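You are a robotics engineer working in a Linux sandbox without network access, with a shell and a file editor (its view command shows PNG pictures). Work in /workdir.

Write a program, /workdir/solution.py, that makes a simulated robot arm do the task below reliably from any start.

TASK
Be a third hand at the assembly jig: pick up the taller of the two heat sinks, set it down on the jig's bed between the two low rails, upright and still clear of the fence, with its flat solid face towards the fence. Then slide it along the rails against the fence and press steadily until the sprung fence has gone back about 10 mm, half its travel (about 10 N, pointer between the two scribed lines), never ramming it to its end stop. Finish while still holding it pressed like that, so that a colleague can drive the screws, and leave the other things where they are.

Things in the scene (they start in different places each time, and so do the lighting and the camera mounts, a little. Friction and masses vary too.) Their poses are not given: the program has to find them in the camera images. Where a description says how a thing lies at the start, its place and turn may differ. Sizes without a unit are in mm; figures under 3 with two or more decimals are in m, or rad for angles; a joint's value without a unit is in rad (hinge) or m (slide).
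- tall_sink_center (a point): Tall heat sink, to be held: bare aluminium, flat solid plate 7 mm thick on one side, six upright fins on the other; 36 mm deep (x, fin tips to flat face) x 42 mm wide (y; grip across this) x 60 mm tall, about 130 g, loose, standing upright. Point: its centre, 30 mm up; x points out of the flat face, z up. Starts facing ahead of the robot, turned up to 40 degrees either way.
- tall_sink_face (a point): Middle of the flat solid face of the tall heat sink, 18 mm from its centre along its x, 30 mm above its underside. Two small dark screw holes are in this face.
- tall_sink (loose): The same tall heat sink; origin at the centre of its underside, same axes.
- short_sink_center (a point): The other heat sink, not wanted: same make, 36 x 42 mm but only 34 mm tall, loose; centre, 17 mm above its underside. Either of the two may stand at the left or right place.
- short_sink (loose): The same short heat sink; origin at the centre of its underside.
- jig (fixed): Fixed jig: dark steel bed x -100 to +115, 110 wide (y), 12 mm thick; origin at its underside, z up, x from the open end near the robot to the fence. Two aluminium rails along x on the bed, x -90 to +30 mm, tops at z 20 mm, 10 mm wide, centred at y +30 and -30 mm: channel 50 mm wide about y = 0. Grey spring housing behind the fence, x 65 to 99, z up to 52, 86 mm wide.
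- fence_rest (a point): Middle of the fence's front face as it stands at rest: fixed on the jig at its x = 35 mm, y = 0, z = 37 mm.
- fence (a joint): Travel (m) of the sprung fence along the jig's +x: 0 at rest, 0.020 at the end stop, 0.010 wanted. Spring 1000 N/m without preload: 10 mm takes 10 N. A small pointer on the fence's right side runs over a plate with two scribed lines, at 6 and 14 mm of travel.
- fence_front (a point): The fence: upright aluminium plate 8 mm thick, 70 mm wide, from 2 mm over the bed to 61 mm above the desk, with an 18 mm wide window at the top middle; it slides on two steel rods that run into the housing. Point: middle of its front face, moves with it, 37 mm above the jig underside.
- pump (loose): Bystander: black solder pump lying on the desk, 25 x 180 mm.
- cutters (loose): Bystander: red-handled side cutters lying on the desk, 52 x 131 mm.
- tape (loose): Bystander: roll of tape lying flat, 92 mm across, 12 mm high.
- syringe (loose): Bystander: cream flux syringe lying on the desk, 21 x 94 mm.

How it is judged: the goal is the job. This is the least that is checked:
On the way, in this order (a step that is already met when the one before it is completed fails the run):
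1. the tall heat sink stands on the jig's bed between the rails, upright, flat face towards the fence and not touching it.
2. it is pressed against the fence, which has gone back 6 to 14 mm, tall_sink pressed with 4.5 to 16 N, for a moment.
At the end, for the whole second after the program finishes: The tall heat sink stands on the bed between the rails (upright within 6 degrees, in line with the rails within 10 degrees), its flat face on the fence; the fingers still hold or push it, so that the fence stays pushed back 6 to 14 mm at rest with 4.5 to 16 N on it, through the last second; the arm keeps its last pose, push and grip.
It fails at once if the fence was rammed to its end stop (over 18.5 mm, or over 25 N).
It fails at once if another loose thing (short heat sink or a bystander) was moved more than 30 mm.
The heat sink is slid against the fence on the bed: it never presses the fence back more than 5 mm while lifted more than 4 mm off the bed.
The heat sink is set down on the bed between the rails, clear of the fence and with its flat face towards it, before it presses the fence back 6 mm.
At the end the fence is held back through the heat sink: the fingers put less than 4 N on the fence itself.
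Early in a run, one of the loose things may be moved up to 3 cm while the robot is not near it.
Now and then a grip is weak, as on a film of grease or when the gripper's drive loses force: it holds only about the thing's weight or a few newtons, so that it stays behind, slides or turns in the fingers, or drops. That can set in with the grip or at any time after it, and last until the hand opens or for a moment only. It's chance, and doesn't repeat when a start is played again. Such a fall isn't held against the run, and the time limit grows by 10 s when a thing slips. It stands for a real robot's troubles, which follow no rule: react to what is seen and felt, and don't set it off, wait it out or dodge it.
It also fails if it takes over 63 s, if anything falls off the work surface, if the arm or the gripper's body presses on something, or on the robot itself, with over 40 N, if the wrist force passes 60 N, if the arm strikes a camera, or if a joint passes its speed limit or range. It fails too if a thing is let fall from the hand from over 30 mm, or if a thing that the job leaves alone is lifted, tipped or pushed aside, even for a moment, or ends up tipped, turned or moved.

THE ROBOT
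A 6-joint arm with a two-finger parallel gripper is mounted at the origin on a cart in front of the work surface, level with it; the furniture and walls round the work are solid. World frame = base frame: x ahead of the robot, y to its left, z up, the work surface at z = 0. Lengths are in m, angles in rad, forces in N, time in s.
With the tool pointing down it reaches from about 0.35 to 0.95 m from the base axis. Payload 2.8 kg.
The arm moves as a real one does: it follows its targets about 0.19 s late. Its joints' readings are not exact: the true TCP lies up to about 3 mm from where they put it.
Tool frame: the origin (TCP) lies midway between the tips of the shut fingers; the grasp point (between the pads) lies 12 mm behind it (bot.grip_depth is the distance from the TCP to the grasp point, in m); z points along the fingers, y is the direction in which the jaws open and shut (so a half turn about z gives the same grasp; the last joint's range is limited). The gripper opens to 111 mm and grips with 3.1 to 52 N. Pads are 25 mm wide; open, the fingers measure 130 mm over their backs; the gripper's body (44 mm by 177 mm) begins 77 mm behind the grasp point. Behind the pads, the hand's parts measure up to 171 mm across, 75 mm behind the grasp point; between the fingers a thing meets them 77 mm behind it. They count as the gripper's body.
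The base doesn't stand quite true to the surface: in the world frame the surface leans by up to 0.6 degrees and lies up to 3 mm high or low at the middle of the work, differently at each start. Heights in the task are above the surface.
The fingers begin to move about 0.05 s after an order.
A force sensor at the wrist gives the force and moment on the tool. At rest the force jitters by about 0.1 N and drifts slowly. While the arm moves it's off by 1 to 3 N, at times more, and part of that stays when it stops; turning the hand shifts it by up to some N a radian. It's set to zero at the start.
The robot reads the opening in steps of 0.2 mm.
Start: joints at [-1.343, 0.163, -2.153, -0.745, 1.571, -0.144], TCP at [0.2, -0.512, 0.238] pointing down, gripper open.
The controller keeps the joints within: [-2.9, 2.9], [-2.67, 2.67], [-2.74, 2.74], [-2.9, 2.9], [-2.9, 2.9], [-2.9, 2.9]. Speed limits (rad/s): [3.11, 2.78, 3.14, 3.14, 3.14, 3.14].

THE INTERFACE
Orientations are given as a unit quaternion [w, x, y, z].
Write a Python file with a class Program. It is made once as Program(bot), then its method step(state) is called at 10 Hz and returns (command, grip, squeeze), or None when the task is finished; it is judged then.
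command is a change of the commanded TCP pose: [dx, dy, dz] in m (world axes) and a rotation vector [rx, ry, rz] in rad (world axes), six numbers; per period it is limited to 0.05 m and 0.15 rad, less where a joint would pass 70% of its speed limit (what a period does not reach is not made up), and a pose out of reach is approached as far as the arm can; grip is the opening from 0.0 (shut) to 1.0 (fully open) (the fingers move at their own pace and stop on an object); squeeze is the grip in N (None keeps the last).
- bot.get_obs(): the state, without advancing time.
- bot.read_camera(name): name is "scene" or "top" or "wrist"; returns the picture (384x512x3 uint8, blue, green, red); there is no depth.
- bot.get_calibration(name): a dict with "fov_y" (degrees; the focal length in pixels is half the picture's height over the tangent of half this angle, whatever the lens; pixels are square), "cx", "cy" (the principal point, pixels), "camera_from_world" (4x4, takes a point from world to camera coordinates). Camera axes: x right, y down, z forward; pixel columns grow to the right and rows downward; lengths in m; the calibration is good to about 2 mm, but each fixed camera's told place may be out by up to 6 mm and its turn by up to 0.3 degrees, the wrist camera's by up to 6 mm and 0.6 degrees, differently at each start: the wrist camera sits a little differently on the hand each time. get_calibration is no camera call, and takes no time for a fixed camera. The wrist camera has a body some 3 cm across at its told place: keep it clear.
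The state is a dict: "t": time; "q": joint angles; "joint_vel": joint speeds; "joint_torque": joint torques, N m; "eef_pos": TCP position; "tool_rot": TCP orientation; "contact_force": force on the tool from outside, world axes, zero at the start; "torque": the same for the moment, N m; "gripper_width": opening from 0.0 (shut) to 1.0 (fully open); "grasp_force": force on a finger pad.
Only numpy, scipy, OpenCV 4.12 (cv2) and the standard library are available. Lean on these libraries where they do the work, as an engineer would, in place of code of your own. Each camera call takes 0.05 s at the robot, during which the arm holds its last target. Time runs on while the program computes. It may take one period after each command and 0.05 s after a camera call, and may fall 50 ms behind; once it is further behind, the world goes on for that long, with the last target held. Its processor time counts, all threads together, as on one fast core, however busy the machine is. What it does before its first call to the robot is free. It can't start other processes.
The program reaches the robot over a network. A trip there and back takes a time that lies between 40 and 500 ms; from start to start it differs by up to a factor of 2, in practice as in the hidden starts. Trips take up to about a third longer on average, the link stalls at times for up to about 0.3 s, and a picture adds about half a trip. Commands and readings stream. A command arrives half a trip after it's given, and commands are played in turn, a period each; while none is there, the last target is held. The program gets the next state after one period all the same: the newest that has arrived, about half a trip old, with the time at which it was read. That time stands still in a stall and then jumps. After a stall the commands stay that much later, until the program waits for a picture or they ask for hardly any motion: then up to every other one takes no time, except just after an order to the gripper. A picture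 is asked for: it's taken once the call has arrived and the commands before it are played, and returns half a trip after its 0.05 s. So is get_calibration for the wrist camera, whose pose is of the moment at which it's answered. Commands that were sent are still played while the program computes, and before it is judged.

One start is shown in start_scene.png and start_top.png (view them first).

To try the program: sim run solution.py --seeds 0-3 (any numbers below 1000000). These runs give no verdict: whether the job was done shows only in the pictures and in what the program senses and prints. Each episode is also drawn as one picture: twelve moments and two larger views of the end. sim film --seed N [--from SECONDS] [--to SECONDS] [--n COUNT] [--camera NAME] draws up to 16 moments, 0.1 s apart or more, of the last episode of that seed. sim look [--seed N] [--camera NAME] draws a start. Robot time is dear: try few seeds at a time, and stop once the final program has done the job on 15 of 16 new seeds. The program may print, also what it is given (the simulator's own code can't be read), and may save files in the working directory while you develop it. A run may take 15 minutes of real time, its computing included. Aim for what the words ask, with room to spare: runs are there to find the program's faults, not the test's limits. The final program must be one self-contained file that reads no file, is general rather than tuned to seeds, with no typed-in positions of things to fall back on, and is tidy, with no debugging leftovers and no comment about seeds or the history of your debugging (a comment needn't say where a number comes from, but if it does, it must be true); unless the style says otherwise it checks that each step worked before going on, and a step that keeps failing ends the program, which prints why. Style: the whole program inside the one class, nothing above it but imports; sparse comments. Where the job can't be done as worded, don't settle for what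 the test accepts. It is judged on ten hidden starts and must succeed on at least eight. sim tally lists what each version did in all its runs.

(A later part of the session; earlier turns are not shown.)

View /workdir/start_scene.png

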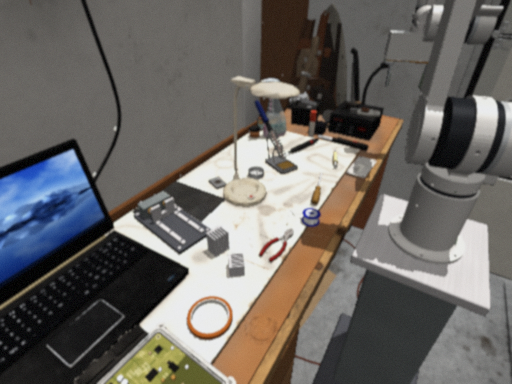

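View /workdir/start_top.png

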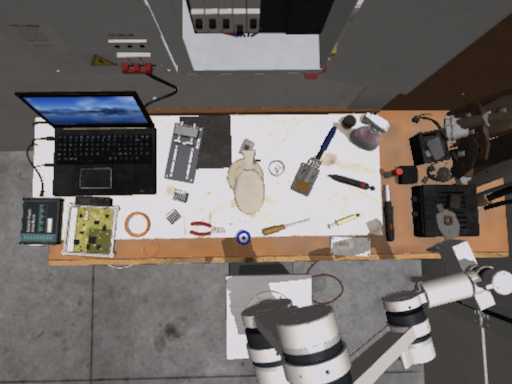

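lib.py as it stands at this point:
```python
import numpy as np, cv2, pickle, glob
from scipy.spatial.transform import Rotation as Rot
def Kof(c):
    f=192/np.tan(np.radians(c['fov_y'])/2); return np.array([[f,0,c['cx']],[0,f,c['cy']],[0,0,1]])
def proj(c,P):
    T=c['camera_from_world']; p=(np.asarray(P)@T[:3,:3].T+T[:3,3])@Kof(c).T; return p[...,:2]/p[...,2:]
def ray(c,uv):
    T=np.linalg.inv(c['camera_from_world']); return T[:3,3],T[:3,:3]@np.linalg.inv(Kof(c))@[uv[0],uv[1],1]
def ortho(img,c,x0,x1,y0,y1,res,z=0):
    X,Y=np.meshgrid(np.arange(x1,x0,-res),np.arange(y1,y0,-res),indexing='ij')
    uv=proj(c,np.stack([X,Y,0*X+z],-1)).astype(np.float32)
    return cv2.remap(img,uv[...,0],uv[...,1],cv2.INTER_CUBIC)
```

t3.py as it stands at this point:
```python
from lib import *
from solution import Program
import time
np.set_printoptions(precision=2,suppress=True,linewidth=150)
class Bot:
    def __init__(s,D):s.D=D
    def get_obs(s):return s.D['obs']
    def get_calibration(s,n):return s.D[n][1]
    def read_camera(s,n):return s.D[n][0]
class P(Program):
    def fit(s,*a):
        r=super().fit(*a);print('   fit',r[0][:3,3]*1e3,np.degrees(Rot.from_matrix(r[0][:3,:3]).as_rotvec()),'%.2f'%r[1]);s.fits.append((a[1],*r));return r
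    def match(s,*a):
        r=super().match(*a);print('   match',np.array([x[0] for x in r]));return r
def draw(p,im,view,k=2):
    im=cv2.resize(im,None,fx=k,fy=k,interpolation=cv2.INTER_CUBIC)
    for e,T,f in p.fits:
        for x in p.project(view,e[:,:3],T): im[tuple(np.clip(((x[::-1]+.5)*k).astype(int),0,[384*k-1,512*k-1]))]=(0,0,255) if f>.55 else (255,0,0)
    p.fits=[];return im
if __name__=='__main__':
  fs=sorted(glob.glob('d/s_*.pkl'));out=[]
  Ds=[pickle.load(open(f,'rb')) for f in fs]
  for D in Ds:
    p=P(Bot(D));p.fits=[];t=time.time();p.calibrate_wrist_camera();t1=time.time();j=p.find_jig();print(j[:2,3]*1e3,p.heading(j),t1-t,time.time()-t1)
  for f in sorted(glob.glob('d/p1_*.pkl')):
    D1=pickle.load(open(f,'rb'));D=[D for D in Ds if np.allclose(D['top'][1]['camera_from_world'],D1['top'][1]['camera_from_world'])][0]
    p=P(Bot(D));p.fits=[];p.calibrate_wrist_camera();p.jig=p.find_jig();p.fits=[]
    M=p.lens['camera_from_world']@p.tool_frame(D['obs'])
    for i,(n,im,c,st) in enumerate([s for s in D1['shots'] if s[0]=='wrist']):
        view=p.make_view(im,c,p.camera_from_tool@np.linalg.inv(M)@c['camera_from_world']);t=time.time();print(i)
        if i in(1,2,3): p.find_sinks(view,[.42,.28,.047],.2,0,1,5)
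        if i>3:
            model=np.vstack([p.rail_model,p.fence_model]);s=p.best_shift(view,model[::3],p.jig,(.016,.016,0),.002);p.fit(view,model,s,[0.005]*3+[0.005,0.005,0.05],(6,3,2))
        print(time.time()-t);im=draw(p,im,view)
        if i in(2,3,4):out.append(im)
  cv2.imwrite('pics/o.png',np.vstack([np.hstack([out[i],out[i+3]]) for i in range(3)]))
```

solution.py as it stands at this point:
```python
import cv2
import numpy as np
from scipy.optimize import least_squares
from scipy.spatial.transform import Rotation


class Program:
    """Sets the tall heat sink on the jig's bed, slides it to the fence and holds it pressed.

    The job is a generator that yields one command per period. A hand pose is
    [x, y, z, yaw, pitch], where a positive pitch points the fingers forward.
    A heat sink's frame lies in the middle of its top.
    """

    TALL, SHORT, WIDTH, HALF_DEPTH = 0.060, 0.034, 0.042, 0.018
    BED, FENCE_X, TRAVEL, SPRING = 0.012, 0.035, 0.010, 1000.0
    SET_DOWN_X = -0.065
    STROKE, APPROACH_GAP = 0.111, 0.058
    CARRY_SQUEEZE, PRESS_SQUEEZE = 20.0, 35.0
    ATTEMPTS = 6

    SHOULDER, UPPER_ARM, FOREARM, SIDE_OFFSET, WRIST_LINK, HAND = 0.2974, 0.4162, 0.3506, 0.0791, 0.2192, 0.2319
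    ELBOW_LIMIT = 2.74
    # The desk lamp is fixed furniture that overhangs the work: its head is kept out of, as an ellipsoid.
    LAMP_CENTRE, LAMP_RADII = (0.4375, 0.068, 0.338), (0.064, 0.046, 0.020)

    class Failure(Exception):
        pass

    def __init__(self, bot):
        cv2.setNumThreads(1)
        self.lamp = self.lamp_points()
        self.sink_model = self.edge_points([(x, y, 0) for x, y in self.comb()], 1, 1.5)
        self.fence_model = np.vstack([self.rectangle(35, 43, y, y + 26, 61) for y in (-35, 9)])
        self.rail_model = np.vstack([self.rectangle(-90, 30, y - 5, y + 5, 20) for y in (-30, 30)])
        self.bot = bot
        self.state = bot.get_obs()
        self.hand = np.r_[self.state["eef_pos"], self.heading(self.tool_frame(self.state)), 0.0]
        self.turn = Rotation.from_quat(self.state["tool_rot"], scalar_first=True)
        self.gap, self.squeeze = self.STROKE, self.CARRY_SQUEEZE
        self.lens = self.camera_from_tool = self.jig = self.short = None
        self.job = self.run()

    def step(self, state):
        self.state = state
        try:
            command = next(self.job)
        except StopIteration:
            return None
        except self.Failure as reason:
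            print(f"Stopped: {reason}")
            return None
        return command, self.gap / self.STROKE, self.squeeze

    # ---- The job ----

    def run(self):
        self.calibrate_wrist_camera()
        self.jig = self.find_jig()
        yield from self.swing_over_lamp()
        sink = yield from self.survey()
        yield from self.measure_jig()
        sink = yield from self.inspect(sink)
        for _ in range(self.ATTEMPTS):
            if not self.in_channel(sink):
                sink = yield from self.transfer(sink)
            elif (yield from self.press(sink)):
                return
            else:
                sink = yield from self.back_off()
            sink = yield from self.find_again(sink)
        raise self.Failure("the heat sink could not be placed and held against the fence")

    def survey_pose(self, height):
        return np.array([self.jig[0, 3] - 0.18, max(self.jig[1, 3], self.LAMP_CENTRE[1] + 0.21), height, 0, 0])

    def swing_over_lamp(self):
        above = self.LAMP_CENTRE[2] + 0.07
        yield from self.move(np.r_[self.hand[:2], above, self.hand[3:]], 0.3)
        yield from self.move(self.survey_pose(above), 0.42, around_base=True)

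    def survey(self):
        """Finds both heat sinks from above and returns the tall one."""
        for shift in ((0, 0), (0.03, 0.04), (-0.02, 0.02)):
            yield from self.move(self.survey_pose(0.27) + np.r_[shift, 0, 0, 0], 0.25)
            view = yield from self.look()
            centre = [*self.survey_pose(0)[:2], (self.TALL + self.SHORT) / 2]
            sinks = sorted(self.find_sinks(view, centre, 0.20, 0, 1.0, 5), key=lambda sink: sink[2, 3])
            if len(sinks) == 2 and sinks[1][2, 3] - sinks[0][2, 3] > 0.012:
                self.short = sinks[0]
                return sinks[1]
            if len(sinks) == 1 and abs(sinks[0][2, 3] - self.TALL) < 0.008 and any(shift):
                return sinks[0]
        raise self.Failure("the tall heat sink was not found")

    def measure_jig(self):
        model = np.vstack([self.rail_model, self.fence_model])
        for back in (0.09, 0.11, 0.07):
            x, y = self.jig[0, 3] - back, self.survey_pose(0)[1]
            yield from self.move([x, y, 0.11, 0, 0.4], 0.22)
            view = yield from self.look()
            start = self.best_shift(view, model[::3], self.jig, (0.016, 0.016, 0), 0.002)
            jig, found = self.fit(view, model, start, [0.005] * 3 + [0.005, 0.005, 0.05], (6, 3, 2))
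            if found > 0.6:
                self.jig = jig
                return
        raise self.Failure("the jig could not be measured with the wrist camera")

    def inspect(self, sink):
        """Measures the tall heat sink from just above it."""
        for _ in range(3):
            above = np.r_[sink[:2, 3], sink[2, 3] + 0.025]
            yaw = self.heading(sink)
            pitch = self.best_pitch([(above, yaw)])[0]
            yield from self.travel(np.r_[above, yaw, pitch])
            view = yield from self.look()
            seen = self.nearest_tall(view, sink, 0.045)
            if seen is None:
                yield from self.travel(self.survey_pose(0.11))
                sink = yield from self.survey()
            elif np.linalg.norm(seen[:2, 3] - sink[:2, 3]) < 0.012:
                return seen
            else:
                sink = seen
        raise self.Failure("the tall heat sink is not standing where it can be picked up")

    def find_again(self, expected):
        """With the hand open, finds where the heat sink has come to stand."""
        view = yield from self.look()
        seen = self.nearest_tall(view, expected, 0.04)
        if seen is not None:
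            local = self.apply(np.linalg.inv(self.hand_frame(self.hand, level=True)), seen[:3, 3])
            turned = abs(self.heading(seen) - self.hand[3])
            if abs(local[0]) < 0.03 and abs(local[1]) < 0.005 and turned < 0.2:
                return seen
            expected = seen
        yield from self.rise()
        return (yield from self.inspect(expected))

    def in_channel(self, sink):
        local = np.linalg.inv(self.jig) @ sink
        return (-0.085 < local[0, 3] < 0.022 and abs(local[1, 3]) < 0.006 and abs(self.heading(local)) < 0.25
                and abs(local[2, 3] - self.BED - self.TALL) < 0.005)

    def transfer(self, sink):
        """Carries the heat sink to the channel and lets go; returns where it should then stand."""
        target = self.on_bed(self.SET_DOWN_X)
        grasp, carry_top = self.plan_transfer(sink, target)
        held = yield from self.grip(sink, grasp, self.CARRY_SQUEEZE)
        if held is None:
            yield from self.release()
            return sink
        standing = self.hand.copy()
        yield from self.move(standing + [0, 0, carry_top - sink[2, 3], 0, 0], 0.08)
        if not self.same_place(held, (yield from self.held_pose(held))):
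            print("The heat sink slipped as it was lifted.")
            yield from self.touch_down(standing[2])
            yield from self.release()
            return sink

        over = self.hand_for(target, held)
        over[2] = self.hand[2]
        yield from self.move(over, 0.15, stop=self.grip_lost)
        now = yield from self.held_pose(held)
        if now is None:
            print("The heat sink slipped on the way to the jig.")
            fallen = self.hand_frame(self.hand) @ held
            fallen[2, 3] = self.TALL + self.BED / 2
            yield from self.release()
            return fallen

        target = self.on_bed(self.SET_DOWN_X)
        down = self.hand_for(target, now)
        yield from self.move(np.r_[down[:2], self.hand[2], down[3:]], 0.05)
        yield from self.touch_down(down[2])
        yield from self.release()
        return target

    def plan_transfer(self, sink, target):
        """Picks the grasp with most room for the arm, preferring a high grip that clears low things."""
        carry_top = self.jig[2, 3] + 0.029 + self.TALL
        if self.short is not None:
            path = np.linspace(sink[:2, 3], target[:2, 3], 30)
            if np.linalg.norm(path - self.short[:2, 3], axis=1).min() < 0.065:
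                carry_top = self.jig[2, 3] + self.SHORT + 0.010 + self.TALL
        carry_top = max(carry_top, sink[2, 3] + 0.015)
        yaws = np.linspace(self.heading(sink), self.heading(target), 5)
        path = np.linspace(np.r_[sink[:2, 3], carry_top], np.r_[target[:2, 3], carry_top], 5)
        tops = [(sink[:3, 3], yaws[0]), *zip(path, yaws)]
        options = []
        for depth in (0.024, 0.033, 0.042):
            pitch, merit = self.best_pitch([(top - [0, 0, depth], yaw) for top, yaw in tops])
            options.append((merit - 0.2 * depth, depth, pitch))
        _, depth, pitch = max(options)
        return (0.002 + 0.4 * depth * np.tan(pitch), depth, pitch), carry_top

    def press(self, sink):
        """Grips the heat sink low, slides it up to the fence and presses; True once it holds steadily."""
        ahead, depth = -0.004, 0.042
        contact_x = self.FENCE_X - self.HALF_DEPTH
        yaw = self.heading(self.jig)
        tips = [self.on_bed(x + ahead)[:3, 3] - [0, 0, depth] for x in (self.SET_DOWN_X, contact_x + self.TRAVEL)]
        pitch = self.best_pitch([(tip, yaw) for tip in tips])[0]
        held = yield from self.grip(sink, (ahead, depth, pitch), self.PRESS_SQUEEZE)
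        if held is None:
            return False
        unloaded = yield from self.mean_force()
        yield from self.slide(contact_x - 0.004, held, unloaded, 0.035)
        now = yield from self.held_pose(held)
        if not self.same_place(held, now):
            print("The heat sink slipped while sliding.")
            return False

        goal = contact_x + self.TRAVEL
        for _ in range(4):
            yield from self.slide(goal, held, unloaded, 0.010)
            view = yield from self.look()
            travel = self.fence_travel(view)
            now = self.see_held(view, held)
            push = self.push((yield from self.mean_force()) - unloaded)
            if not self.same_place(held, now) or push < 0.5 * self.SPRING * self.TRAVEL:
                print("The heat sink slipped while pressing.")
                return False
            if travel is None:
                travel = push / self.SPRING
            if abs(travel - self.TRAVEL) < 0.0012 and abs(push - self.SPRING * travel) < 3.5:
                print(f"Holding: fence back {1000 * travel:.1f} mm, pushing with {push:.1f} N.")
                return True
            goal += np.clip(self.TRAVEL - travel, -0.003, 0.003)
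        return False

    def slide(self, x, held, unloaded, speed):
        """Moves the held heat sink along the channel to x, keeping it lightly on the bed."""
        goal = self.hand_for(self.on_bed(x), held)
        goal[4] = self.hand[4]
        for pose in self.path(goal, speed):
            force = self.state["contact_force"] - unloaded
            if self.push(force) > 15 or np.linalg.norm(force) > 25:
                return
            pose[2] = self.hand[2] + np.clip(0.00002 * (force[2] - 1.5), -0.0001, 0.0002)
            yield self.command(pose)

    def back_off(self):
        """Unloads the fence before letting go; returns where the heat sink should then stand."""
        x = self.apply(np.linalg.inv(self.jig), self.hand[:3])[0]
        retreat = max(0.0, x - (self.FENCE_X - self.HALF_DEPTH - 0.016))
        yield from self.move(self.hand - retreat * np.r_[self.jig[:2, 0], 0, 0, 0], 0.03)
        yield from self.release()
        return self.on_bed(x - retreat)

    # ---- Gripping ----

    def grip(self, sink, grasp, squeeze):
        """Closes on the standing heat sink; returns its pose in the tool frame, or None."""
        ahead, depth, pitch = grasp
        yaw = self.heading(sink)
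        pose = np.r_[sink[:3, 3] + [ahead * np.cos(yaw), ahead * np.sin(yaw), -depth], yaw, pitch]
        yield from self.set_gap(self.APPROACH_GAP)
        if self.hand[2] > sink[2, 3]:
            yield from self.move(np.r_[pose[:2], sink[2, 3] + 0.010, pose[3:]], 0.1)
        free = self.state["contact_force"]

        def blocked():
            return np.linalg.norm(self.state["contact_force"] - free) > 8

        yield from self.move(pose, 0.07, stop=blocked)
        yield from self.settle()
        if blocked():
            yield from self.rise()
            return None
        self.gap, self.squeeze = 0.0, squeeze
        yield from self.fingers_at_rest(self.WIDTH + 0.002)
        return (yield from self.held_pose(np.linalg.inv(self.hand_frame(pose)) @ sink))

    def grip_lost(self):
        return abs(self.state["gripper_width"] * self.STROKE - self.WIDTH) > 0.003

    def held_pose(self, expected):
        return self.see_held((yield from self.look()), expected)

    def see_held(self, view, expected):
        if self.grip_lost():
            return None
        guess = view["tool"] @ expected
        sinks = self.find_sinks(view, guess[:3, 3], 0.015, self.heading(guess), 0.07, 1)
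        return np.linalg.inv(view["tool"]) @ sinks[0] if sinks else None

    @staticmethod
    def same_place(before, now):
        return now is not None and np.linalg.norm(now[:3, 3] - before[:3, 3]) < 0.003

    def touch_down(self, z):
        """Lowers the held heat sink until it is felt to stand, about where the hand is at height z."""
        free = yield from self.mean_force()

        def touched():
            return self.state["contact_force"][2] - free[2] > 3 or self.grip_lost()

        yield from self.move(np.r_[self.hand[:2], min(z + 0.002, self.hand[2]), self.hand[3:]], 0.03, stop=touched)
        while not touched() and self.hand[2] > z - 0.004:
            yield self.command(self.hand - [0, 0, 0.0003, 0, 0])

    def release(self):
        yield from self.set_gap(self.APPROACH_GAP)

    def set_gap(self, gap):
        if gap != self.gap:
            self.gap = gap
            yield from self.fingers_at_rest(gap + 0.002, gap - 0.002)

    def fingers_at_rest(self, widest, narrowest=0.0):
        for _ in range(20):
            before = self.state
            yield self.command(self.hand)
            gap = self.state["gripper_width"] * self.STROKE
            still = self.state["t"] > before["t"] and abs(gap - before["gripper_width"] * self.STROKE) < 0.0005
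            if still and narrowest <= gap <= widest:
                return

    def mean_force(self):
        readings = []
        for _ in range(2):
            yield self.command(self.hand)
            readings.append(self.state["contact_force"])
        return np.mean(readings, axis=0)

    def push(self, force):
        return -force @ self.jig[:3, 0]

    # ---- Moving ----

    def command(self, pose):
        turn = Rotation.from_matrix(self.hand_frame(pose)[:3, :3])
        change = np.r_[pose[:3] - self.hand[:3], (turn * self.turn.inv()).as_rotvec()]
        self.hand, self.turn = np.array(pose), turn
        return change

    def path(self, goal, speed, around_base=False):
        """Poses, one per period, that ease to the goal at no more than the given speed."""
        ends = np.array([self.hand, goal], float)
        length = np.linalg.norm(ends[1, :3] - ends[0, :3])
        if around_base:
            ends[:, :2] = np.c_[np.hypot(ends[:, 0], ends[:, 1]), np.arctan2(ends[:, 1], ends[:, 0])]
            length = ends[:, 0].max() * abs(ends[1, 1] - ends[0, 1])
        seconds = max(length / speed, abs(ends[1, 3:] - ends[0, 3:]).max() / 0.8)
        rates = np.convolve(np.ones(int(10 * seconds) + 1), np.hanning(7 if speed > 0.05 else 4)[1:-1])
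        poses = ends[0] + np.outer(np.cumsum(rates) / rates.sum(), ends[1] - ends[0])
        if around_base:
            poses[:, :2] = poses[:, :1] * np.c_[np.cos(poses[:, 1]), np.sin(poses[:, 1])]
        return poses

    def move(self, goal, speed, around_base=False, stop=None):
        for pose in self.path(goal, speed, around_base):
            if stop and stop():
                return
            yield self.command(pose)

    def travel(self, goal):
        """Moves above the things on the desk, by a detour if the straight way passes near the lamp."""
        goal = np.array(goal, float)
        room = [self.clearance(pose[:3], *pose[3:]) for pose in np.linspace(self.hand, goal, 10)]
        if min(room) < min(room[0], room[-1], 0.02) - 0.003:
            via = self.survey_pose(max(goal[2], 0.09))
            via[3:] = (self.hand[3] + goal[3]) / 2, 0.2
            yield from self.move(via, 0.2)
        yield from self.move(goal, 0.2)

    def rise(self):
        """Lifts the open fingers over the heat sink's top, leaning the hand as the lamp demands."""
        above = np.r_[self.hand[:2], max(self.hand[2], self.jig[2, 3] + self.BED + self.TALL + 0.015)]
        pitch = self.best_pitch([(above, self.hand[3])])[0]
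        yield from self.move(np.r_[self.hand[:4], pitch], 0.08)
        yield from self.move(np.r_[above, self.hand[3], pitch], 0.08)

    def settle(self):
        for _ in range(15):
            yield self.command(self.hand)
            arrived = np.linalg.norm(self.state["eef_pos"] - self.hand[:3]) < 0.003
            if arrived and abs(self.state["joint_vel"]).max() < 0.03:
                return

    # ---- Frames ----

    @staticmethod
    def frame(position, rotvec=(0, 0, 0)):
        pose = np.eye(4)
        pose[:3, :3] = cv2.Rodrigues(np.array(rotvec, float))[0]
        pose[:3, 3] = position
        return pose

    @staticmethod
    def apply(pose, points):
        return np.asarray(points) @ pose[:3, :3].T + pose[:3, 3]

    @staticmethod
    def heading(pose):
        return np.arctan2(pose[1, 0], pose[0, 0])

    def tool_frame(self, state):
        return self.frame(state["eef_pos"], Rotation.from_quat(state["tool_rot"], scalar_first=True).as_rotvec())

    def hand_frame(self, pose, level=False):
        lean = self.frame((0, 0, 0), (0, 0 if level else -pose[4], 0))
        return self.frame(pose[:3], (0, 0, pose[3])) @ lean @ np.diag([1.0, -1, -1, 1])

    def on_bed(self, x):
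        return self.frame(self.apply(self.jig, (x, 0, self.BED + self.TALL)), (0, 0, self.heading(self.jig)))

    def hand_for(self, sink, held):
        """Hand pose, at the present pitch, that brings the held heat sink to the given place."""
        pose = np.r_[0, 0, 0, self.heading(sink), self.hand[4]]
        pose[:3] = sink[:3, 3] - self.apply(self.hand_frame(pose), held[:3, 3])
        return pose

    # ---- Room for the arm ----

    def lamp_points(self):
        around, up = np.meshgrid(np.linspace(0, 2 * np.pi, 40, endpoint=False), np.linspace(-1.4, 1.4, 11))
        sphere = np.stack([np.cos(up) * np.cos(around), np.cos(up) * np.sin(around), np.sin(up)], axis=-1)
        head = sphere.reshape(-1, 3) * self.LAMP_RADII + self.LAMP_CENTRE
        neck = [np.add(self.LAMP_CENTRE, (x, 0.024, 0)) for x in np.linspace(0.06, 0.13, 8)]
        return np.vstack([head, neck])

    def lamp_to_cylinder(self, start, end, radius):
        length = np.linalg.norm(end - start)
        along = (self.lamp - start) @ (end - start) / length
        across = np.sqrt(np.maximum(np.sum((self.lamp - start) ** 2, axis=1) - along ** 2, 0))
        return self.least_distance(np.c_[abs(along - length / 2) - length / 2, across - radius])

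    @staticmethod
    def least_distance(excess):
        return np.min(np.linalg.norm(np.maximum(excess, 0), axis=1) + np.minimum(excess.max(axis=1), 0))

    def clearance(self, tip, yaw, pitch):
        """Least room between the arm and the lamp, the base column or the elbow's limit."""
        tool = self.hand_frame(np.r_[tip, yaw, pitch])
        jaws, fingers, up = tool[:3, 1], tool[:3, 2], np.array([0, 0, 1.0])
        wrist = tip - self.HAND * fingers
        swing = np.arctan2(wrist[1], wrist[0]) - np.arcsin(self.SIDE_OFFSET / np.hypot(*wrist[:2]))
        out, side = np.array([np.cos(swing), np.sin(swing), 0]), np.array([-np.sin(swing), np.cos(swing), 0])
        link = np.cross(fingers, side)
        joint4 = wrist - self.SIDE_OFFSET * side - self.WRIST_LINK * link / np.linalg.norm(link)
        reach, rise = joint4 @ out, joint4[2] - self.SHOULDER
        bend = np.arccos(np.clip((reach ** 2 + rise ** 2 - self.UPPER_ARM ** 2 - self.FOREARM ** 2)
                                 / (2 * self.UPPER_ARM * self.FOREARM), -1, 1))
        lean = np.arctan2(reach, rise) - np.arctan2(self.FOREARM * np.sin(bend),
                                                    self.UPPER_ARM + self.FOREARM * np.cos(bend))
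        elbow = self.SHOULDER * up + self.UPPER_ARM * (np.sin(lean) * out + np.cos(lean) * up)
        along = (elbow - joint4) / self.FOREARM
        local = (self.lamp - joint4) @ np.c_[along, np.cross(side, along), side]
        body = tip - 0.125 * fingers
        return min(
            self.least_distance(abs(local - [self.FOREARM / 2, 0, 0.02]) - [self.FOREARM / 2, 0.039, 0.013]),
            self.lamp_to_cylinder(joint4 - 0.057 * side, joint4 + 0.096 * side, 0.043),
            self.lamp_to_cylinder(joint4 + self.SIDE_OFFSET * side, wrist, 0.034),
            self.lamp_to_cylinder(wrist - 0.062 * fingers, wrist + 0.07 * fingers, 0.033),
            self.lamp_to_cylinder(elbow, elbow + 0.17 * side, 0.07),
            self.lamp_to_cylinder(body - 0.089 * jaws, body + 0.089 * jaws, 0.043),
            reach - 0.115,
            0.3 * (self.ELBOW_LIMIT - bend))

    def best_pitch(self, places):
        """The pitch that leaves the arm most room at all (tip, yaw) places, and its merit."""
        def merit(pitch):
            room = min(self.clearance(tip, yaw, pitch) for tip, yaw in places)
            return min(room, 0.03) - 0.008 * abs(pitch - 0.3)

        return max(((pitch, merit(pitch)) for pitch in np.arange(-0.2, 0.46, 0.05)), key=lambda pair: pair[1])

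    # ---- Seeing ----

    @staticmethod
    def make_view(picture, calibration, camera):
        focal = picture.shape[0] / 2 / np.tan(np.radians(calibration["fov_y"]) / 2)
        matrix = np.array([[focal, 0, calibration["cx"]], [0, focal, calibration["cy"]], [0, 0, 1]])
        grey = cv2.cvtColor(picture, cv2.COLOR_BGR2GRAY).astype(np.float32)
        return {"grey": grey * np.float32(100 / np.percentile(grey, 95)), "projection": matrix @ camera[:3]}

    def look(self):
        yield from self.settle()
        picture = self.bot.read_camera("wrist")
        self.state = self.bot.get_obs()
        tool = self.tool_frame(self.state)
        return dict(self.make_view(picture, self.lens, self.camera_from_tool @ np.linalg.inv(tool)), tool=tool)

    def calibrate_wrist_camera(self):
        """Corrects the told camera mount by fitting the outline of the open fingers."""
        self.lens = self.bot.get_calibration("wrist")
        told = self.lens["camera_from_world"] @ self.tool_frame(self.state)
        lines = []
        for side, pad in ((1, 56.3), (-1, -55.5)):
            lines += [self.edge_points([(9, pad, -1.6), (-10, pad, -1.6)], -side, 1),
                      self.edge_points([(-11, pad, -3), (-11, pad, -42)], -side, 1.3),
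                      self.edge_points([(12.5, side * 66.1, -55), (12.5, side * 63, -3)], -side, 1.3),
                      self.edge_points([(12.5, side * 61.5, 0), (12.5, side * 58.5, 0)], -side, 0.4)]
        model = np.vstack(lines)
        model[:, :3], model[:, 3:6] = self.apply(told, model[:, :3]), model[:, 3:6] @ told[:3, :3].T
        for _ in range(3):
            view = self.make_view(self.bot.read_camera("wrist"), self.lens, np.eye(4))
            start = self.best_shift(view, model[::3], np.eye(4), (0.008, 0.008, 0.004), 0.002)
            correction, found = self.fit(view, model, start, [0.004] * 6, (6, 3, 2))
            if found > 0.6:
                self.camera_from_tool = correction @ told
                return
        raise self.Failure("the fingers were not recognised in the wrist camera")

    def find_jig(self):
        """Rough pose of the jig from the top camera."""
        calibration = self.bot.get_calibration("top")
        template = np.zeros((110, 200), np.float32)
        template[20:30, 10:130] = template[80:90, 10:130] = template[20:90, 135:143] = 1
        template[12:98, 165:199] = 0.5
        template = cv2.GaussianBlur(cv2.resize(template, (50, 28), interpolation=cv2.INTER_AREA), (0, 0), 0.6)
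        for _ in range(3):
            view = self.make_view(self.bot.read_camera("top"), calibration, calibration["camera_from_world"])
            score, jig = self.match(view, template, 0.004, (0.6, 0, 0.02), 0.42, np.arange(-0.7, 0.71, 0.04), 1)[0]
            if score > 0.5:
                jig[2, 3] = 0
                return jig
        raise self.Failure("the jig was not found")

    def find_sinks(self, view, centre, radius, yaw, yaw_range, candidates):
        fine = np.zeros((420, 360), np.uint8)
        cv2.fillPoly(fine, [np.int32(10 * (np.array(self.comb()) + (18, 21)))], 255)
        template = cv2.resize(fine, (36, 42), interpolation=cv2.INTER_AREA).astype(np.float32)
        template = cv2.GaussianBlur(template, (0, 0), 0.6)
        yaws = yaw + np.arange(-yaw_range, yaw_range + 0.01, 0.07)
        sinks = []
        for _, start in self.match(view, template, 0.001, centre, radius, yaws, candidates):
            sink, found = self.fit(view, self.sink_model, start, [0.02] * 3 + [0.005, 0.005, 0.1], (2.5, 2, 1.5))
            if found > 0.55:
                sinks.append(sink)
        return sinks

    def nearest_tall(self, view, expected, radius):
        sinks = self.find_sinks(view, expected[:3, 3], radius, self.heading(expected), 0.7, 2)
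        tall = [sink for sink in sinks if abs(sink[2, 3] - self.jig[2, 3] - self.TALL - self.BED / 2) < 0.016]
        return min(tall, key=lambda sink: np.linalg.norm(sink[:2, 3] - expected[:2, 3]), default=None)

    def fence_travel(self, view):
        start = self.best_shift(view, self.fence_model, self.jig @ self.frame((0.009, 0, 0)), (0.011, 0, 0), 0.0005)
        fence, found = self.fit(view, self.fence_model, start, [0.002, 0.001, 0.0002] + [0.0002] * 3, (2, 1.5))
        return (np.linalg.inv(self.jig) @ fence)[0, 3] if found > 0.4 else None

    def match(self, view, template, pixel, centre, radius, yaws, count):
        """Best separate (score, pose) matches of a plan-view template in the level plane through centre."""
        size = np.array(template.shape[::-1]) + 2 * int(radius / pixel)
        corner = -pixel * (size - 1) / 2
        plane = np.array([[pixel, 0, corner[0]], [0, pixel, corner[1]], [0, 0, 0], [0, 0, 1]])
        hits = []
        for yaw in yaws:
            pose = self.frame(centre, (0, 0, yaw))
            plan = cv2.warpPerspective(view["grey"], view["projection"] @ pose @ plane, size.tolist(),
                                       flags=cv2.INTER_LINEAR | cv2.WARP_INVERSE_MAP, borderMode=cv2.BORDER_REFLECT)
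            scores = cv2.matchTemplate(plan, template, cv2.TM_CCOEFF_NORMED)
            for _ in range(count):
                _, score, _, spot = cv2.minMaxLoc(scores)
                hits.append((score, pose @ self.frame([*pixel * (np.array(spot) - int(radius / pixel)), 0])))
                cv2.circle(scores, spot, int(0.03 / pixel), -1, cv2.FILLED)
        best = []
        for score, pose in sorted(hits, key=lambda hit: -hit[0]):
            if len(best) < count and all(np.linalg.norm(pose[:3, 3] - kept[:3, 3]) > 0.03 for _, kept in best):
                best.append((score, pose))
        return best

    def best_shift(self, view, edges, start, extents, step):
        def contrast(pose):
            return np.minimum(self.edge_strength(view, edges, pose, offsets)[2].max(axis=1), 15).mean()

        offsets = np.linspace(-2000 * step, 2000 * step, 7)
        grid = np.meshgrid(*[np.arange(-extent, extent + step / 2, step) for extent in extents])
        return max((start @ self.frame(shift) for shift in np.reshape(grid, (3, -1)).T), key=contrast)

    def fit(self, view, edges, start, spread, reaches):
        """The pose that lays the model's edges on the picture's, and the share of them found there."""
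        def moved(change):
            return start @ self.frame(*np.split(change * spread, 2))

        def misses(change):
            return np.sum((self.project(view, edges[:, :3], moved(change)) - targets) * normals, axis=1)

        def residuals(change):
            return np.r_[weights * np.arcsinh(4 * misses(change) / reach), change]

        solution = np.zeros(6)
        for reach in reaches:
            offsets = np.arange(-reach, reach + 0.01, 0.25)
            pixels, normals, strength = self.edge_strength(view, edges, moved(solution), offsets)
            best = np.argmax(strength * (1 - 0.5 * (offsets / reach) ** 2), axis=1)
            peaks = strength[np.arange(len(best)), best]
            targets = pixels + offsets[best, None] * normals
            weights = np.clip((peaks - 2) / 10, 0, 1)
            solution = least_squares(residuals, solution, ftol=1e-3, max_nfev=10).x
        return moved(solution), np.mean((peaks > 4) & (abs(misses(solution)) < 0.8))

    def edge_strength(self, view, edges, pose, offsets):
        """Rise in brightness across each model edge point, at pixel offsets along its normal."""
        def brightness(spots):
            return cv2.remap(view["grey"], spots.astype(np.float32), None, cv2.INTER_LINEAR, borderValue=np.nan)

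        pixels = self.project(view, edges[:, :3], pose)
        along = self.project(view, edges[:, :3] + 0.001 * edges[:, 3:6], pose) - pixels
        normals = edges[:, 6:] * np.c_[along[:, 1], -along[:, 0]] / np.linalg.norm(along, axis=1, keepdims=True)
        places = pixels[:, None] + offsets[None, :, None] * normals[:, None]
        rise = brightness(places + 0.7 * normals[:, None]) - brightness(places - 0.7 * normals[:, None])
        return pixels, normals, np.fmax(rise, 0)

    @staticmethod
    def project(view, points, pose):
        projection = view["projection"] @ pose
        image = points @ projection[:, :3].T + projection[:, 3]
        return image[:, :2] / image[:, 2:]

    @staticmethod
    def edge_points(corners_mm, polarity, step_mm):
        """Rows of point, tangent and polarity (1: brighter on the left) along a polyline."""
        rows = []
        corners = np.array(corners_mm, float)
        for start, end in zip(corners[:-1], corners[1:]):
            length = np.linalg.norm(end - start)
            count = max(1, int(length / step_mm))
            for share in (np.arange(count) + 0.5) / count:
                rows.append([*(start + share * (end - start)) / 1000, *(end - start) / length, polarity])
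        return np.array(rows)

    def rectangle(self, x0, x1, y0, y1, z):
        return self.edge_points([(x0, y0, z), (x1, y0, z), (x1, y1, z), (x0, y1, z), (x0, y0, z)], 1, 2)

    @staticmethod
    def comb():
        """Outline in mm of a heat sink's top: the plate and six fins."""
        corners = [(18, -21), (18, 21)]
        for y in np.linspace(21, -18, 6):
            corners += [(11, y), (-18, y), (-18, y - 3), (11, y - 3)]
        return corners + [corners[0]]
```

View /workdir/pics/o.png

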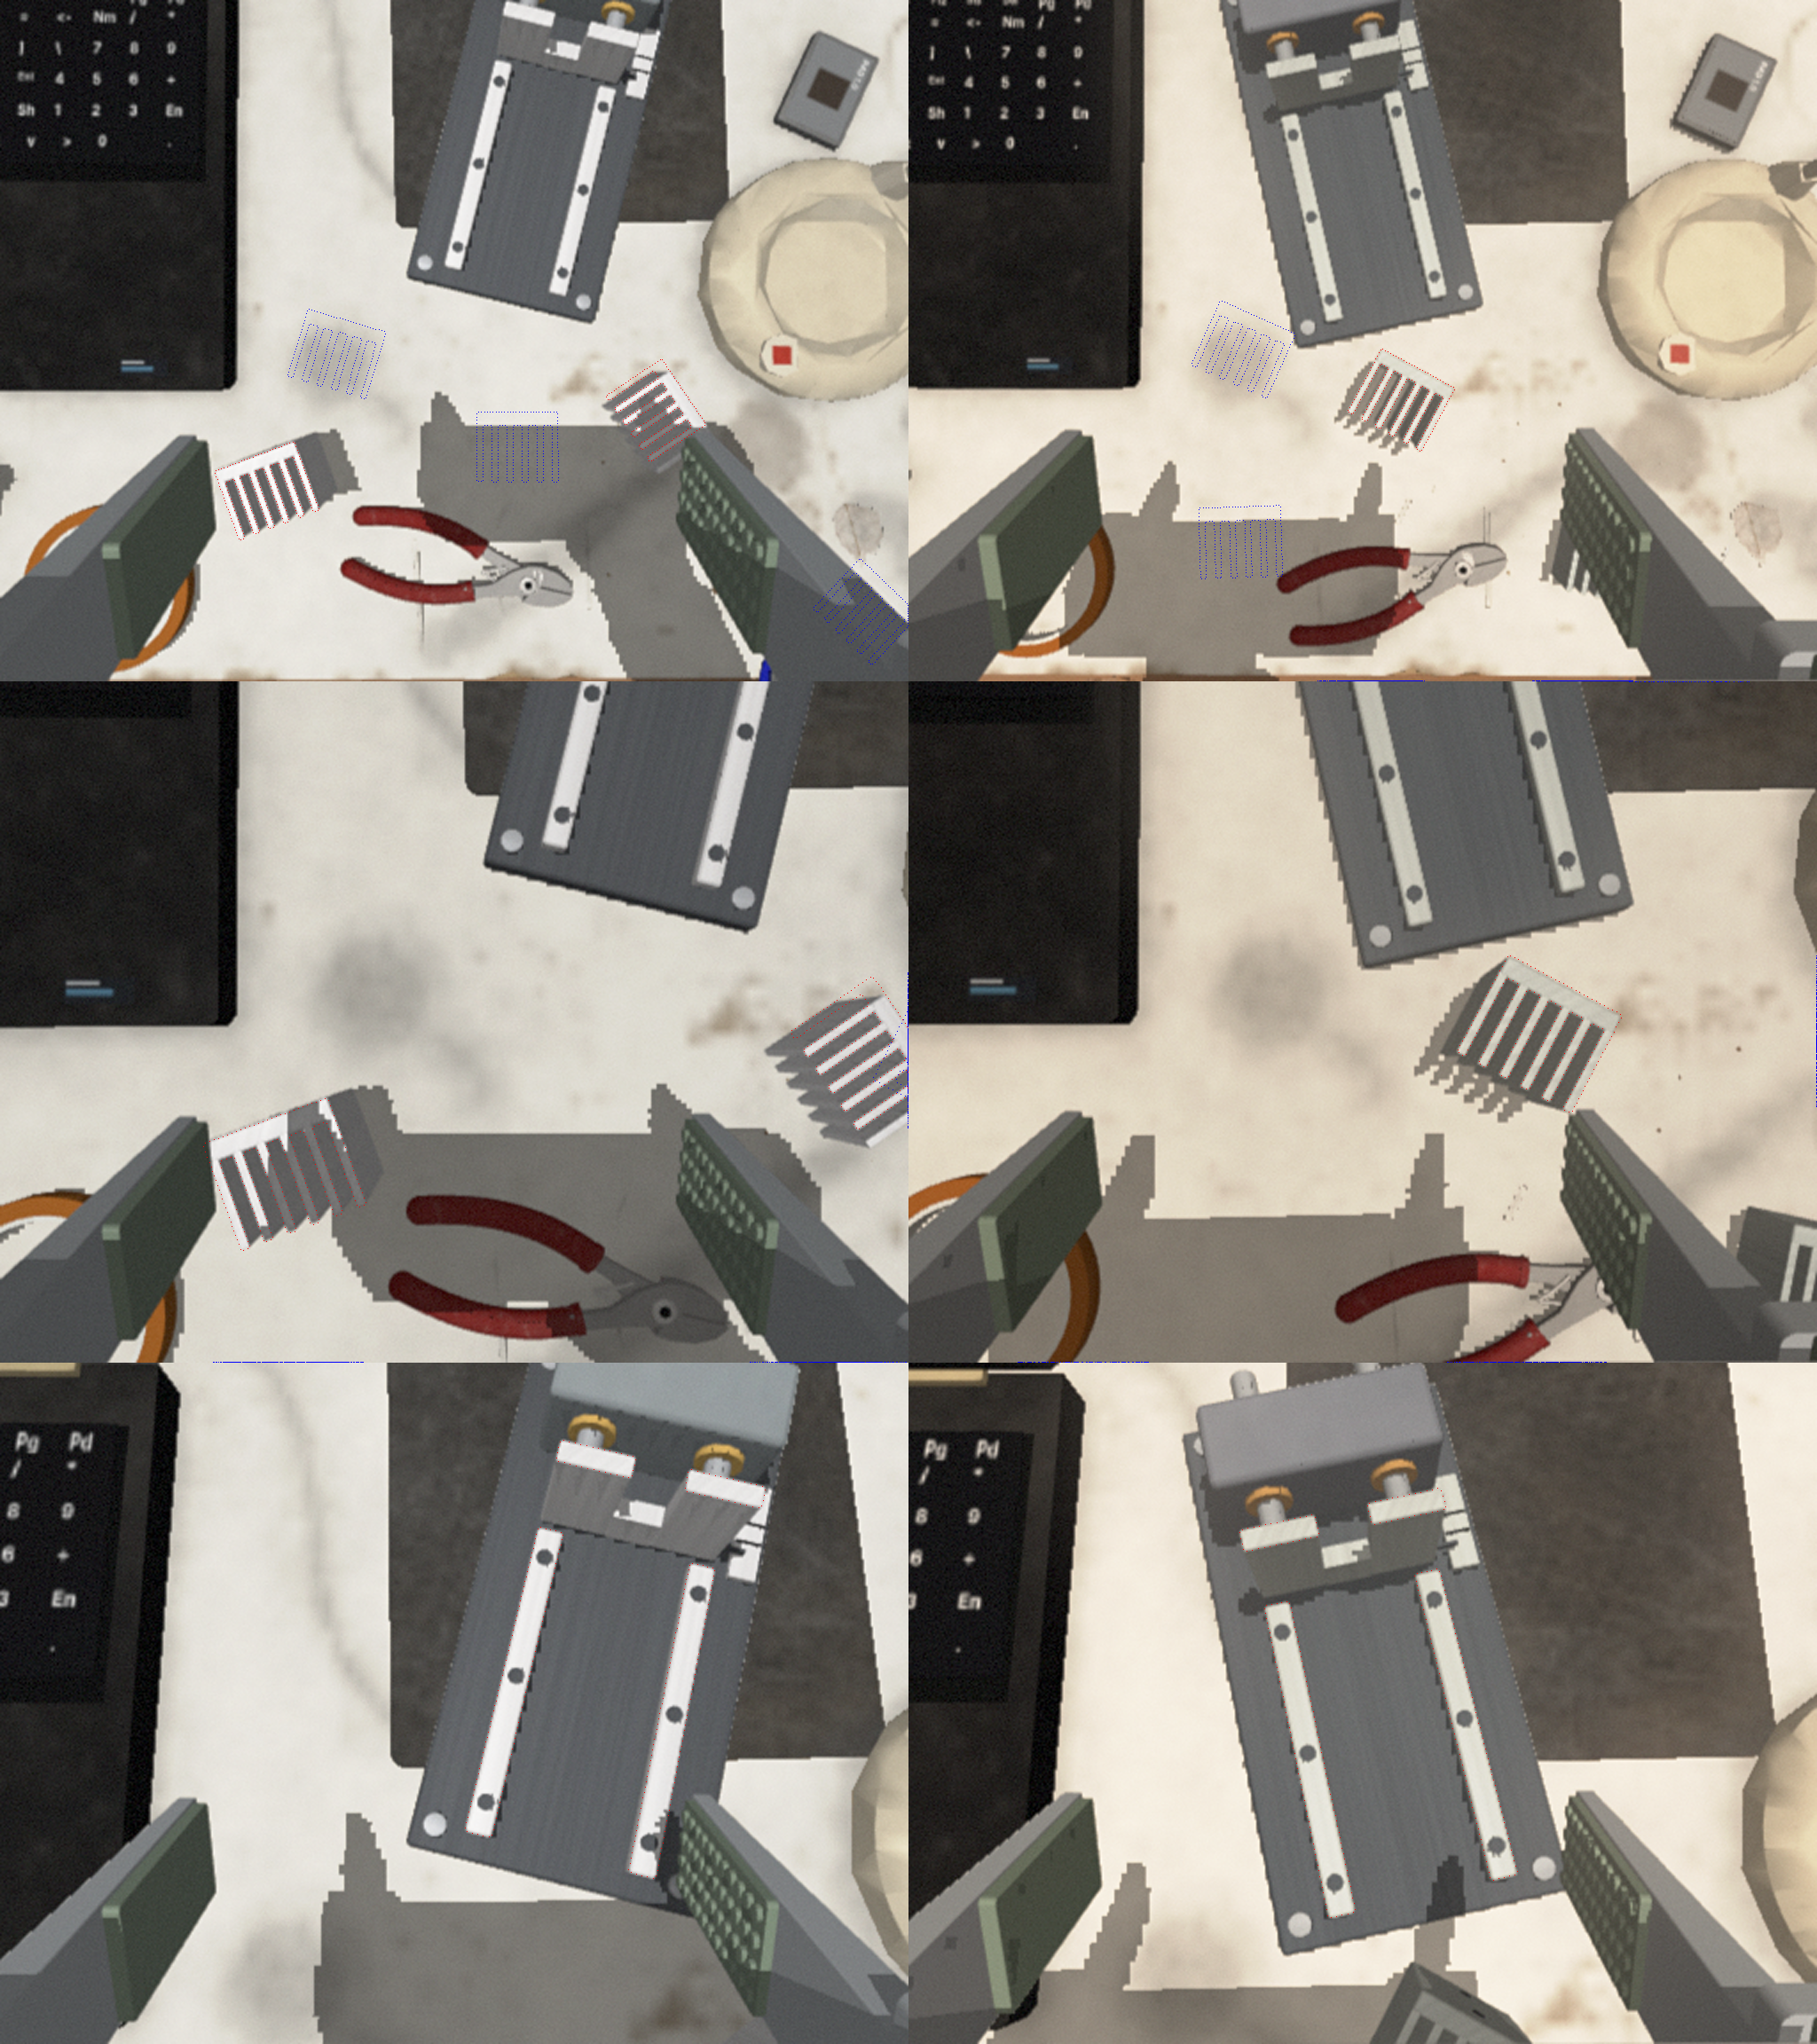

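```bash
cd /workdir; python3 - <<'E'
s=open('solution.py').read()
s=s.replace("""        hits = []
        for yaw in yaws:""","""        template = template - cv2.blur(template, (9, 9))
        hits = []
        for yaw in yaws:""")
s=s.replace("borderMode=cv2.BORDER_REFLECT)\n            scores = cv2.matchTemplate(plan, template","borderMode=cv2.BORDER_REPLICATE)\n            detail = plan / (cv2.blur(plan, (9, 9)) + 5)\n            scores = cv2.matchTemplate(detail, template")
s=s.replace("(0.016, 0.016, 0), 0.002","(0.02, 0.02, 0), 0.002").replace("0.20, 0, 1.0, 5)","0.18, 0, 1.26, 4)")
open('solution.py','w').write(s)
E
python3 t3.py | grep -v '^[0-9]' | grep -A2 match | head -90
cat > mkdev.py <<'E'
import sys
s=open('solution.py').read().replace('class Program:','class Base:')
s+='''

import pickle, time
class Program(Base):
    def __init__(s,bot):
        s.D={'log':[],'views':[]};s.fn=None
        np.set_printoptions(precision=1,suppress=True,linewidth=170)
        super().__init__(bot)
        s.fn='/workdir/d/r_%d.pkl'%(time.time()*1000);print(s.fn);s.n=0
    def step(s,st):
        r=super().step(st);s.D['log'].append((st,s.hand.copy(),s.gap));s.n+=1
        r=s.inject(r)
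        if r is None or s.n%20==0:
            s.D['jig']=s.jig;pickle.dump(s.D,open(s.fn,'wb'))
        if r is None: print('min room %.0f'%(1e3*min(s.clearance(l[1][:3],*l[1][3:]) for l in s.D['log'][::3])))
        return r
    def inject(s,r): return r
    def make_view(s,pic,c,cam):
        v=Base.make_view(pic,c,cam);s.D['views'].append({'jpg':cv2.imencode('.jpg',pic,[1,97])[1],'projection':v['projection'],'fits':[],'t':s.state['t']});return v
    def fit(s,*a):
        r=super().fit(*a);s.D['views'][-1]['fits'].append((a[1],*r));return r
    def see_held(s,v,e):
        r=super().see_held(v,e);print('   held %.1f'%s.state['t'],None if r is None else (r[:3,3]*1e3,'exp',e[:3,3]*1e3,'jig',(np.linalg.inv(s.jig)@v['tool']@r)[:3,3]*1e3,'%.1f'%np.degrees(s.heading(np.linalg.inv(s.jig)@v['tool']@r)),'%.2f'%s.D['views'][-1]['fits'][-1][2]),'w %.1f gf %.1f'%(s.state['gripper_width']*111,s.state['grasp_force']),s.state['contact_force']);return r
    def fence_travel(s,v):
        r=super().fence_travel(v);print('   travel',r,s.D['views'][-1]['fits'][-1][2]);return r
def wrap(n):
    def f(s,*a):
        print('%.1f'%s.state['t'],n,*[(x[:3,3]*1e3,'%.0f'%np.degrees(s.heading(x))) if getattr(x,'shape',0)==(4,4) else np.round(x,3).tolist() for x in a]);r=yield from getattr(Base,n)(s,*a);return r
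    setattr(Program,n,f)
for n in 'inspect transfer press grip rise back_off touch_down'.split():wrap(n)
'''
if len(sys.argv)>1:s+=open(sys.argv[1]).read()
open('dev.py','w').write(s)
E
cat > show.py <<'E'
from lib import *
import sys
from solution import Program as P
D=pickle.load(open(sys.argv[1],'rb'));out=[]
for v in D['views'][2:]:
    im=cv2.imdecode(v['jpg'],1)
    for e,T,f in v['fits']:
        for x in P.project(v,e[::2,:3],T): im[tuple(np.clip((x[::-1]+.5).astype(int),0,[383,511]))]=(0,0,255) if f>.55 else (255,0,0)
    cv2.putText(im,'%.1f '%v['t']+' '.join('%.2f'%f[2] for f in v['fits']),(4,18),0,.6,(0,160,0),2);out.append(im)
out+=[0*out[0]]*(-len(out)%4)
cv2.imwrite('pics/o.png',np.vstack([np.hstack(out[i:i+4]) for i in range(0,len(out),4)]))
if len(sys.argv)>2:
    J=np.linalg.inv(D['jig']);np.set_printoptions(precision=1,suppress=True,linewidth=170)
    for st,h,g in D['log']:
        if float(sys.argv[2])<=st['t']<=float(sys.argv[3]):print('%.2f'%st['t'],P.apply(J,h[:3])*1e3,P.apply(J,st['eef_pos'])*1e3,J[:3,:3]@st['contact_force'],'%.0f %.1f %.1f'%(g*1e3,st['gripper_width']*111,st['grasp_force']))
E
python3 mkdev.py; sim run dev.py --seeds 0-1
```

```text
   match [0.7]
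[565.34 278.71] -0.1799999999999995 0.1969156265258789 0.21040892601013184
   fit [-4.99  2.09  0.31] [-0.08 -0.08 -0.26] 0.95
   match [0.72]
[590.05 301.09] 0.22000000000000086 0.1949765682220459 0.17986178398132324
   fit [-0.69 -0.11 -2.13] [-0.11 -0.09 -0.15] 0.96
   match [0.72]
[609.81 237.01] 0.06000000000000071 0.13237428665161133 0.1277778148651123
   fit [ 1.56  3.06 -0.32] [-0.14 -0.31 -0.28] 0.94
   match [0.75]
[613.34 242.94] -0.21999999999999947 0.17040705680847168 0.25791025161743164
   fit [ 0.8  -4.89  1.7 ] [ 0.01 -0.02  0.31] 0.93
   match [0.7]
[545.97 302.91] -0.09999999999999942 0.22763991355895996 0.2666776180267334
   fit [ 1.06  0.79 -3.69] [-0.18 -0.11 -0.17] 0.95
   match [0.67]
[597.07 284.69] -0.05999999999999939 0.21404266357421875 0.2259509563446045
   fit [-1.04 -2.87  4.51] [-0.15  0.02 -0.27] 0.92
   match [0.69]
[574.63 240.43] -0.1799999999999995 0.21132564544677734 0.24054217338562012
   fit [-3.24 -0.2  -0.83] [-0.24  0.18 -0.28] 1.00
   match [0.71]
[609.17 237.04] -0.13999999999999946 0.2159268856048584 0.2365262508392334
   fit [ 1.56  3.06 -0.32] [-0.14 -0.31 -0.28] 0.94
   match [0.75]
   match [0.92 0.68 0.55 0.53 0.48]
   fit [410.7  381.17  62.16] [ 0.06  0.05 20.18] 0.96
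   fit [447.72 180.44  34.89] [ -0.02   0.03 -55.87] 0.75
--
   match [0.89 0.76 0.45 0.44 0.44]
   fit [408.61 381.06  63.46] [ 0.14  0.05 20.13] 0.95
   fit [445.68 180.79  37.97] [ -0.01   0.07 -56.63] 0.86
--
   match [0.83 0.6  0.48 0.44 0.44]
   fit [445.82 181.03  38.2 ] [  0.01   0.06 -56.52] 0.71
   fit [408.64 381.44  64.61] [ 0.07  0.1  20.03] 0.81
--
   match [0.72]
   match [0.89 0.87 0.54 0.47 0.46]
   fit [452.46 263.36  57.88] [ -0.04   0.   -28.61] 0.90
   fit [363.47 150.85  36.71] [ -0.04   0.04 -12.46] 0.86
--
   match [0.87 0.5  0.49 0.48 0.48]
   fit [450.88 263.36  59.52] [  0.     0.02 -28.82] 0.82
   fit [465.22 290.87  49.23] [ -0.01   0.01 -28.84] 0.39
--
   match [0.83 0.55 0.47 0.45 0.45]
   fit [455.03 270.95  60.62] [  0.09  -0.06 -28.68] 0.79
   fit [439.99 243.79  61.4 ] [  0.01   0.06 -28.73] 0.38
seed 0: ran (33.89 s, 0.38 s of it while the program computed)
  peaks (forces smoothed over 0.04 s; joint_speed as a share of its limit): {'wrist_N': 19.43, 'joint_speed': 0.45}
  printed:
    /workdir/d/r_1799217792202.pkl
    8.3 inspect (array([409.3, 381.1,  62.2]), '20')
    10.2 transfer (array([408.2, 381.2,  64.9]), '20')
    10.2 grip (array([408.2, 381.2,  64.9]), '20') [0.005, 0.024, 0.3] 20.0
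       held 13.9 (array([  2.,   0., -23.]), 'exp', array([  2.3,   0. , -24.4]), 'jig', array([-225.5,   90.6,   59.1]), '34.4', '0.84') w 42.0 gf 20.0 [-2.1 -1.5  7.2]
       held 15.3 (array([  1.9,   0. , -22.8]), 'exp', array([  2.,   0., -23.]), 'jig', array([-225.3,   89.9,   85.4]), '34.3', '0.84') w 42.0 gf 20.0 [-0.6 -0.2 -1.1]
       held 17.6 (array([  2. ,   0.1, -23. ]), 'exp', array([  2.,   0., -23.]), 'jig', array([-65.1,  -0.2,  87.6]), '0.0', '0.87') w 42.0 gf 20.0 [-0.7 -0.3 -1.6]
    17.8 touch_down 0.054
    21.1 press (array([542.4, 253.9,  76.1]), '-14')
    21.1 grip (array([542.4, 253.9,  76.1]), '-14') [-0.004, 0.042, 0.45] 35.0
       held 23.2 (array([ 20.9,   0.1, -35.6]), 'exp', array([ 21.9,  -0. , -36.1]), 'jig', array([-64.3,  -0.2,  72.5]), '0.1', '0.97') w 41.8 gf 35.0 [-0.8  0.1  5.7]
       held 26.6 (array([ 20.9,   0.1, -35.6]), 'exp', array([ 20.9,   0.1, -35.6]), 'jig', array([11.6,  0.8, 72.6]), '0.1', '0.97') w 41.8 gf 35.0 [-2.2 -0.1  7.1]
       travel 0.00813866971088062 0.7205882352941176
       held 29.0 (array([ 20.9,   0.1, -35.7]), 'exp', array([ 20.9,   0.1, -35.6]), 'jig', array([24.9,  1.2, 72.7]), '0.1', '0.91') w 41.8 gf 35.0 [-12.6   1.   13. ]
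       travel 0.009631055890697349 0.75
       held 30.1 (array([ 20.9,   0.1, -35.7]), 'exp', array([ 20.9,   0.1, -35.6]), 'jig', array([26.4,  1.4, 72.7]), '0.2', '0.92') w 41.8 gf 35.0 [-13.7   2.2  13.5]
       travel 0.009642285339610535 0.7352941176470589
       held 32.3 (array([ 20.9,   0.1, -35.7]), 'exp', array([ 20.9,   0.1, -35.6]), 'jig', array([26.4,  1.4, 72.7]), '0.2', '0.91') w 41.8 gf 35.0 [-14.1   2.2  13.7]
    Holding: fence back 9.6 mm, pushing with 13.1 N.
    min room 31
seed 1: ran (32.28 s, 0.28 s of it while the program computed)
  peaks (forces smoothed over 0.04 s; joint_speed as a share of its limit): {'wrist_N': 20.21, 'joint_speed': 0.46}
  printed:
    /workdir/d/r_1799217791479.pkl
    9.0 inspect (array([452.2, 263.4,  59.8]), '-29')
    11.2 transfer (array([451.5, 263.4,  60.9]), '-29')
    11.2 grip (array([451.5, 263.4,  60.9]), '-29') [0.005, 0.024, 0.3] 20.0
       held 15.3 (array([  0.5,   0.1, -23.9]), 'exp', array([  2.3,   0. , -24.4]), 'jig', array([-141.4,    4.2,   60.2]), '-41.4', '0.95') w 42.0 gf 20.0 [0.4 0.1 1.6]
       held 16.9 (array([  0.6,   0.1, -24. ]), 'exp', array([  0.5,   0.1, -23.9]), 'jig', array([-142.1,    4.2,   86.3]), '-41.4', '0.94') w 42.0 gf 20.0 [-0.   0.4 -0.9]
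       held 19.2 (array([  0.6,   0.1, -24.3]), 'exp', array([  0.5,   0.1, -23.9]), 'jig', array([-65.3,  -0.4,  88.3]), '-0.2', '0.89') w 42.0 gf 20.0 [-0.   0.1 -0.9]
    19.4 touch_down 0.048
    22.8 press (array([526.8, 275.3,  72.6]), '12')
    22.8 grip (array([526.8, 275.3,  72.6]), '12') [-0.004, 0.042, 0.3] 35.0
       held 24.9 (array([ 15.6,   0. , -37.6]), 'exp', array([ 16.2,   0. , -38.9]), 'jig', array([-64.5,  -1.3,  72.4]), '-0.2', '0.96') w 41.8 gf 35.0 [-1.3  0.2  5.9]
       held 28.5 (array([ 15.6,   0. , -37.6]), 'exp', array([ 15.6,   0. , -37.6]), 'jig', array([12.6, -0.5, 75.1]), '0.0', '0.96') w 41.8 gf 35.0 [ 0.5  0.2 -0.5]
       travel 0.009197350352916023 0.6617647058823529
       held 30.6 (array([ 15.5,   0. , -37.6]), 'exp', array([ 15.6,   0. , -37.6]), 'jig', array([26.1, -0.3, 73.8]), '0.0', '0.99') w 41.8 gf 35.0 [-9.  -1.5  1.1]
    Holding: fence back 9.2 mm, pushing with 8.2 N.
    min room 43
seed 0 drawn, picture: /workdir/pics/film_14_0.png
seed 1 drawn, picture: /workdir/pics/film_14_1.png
2 run
```

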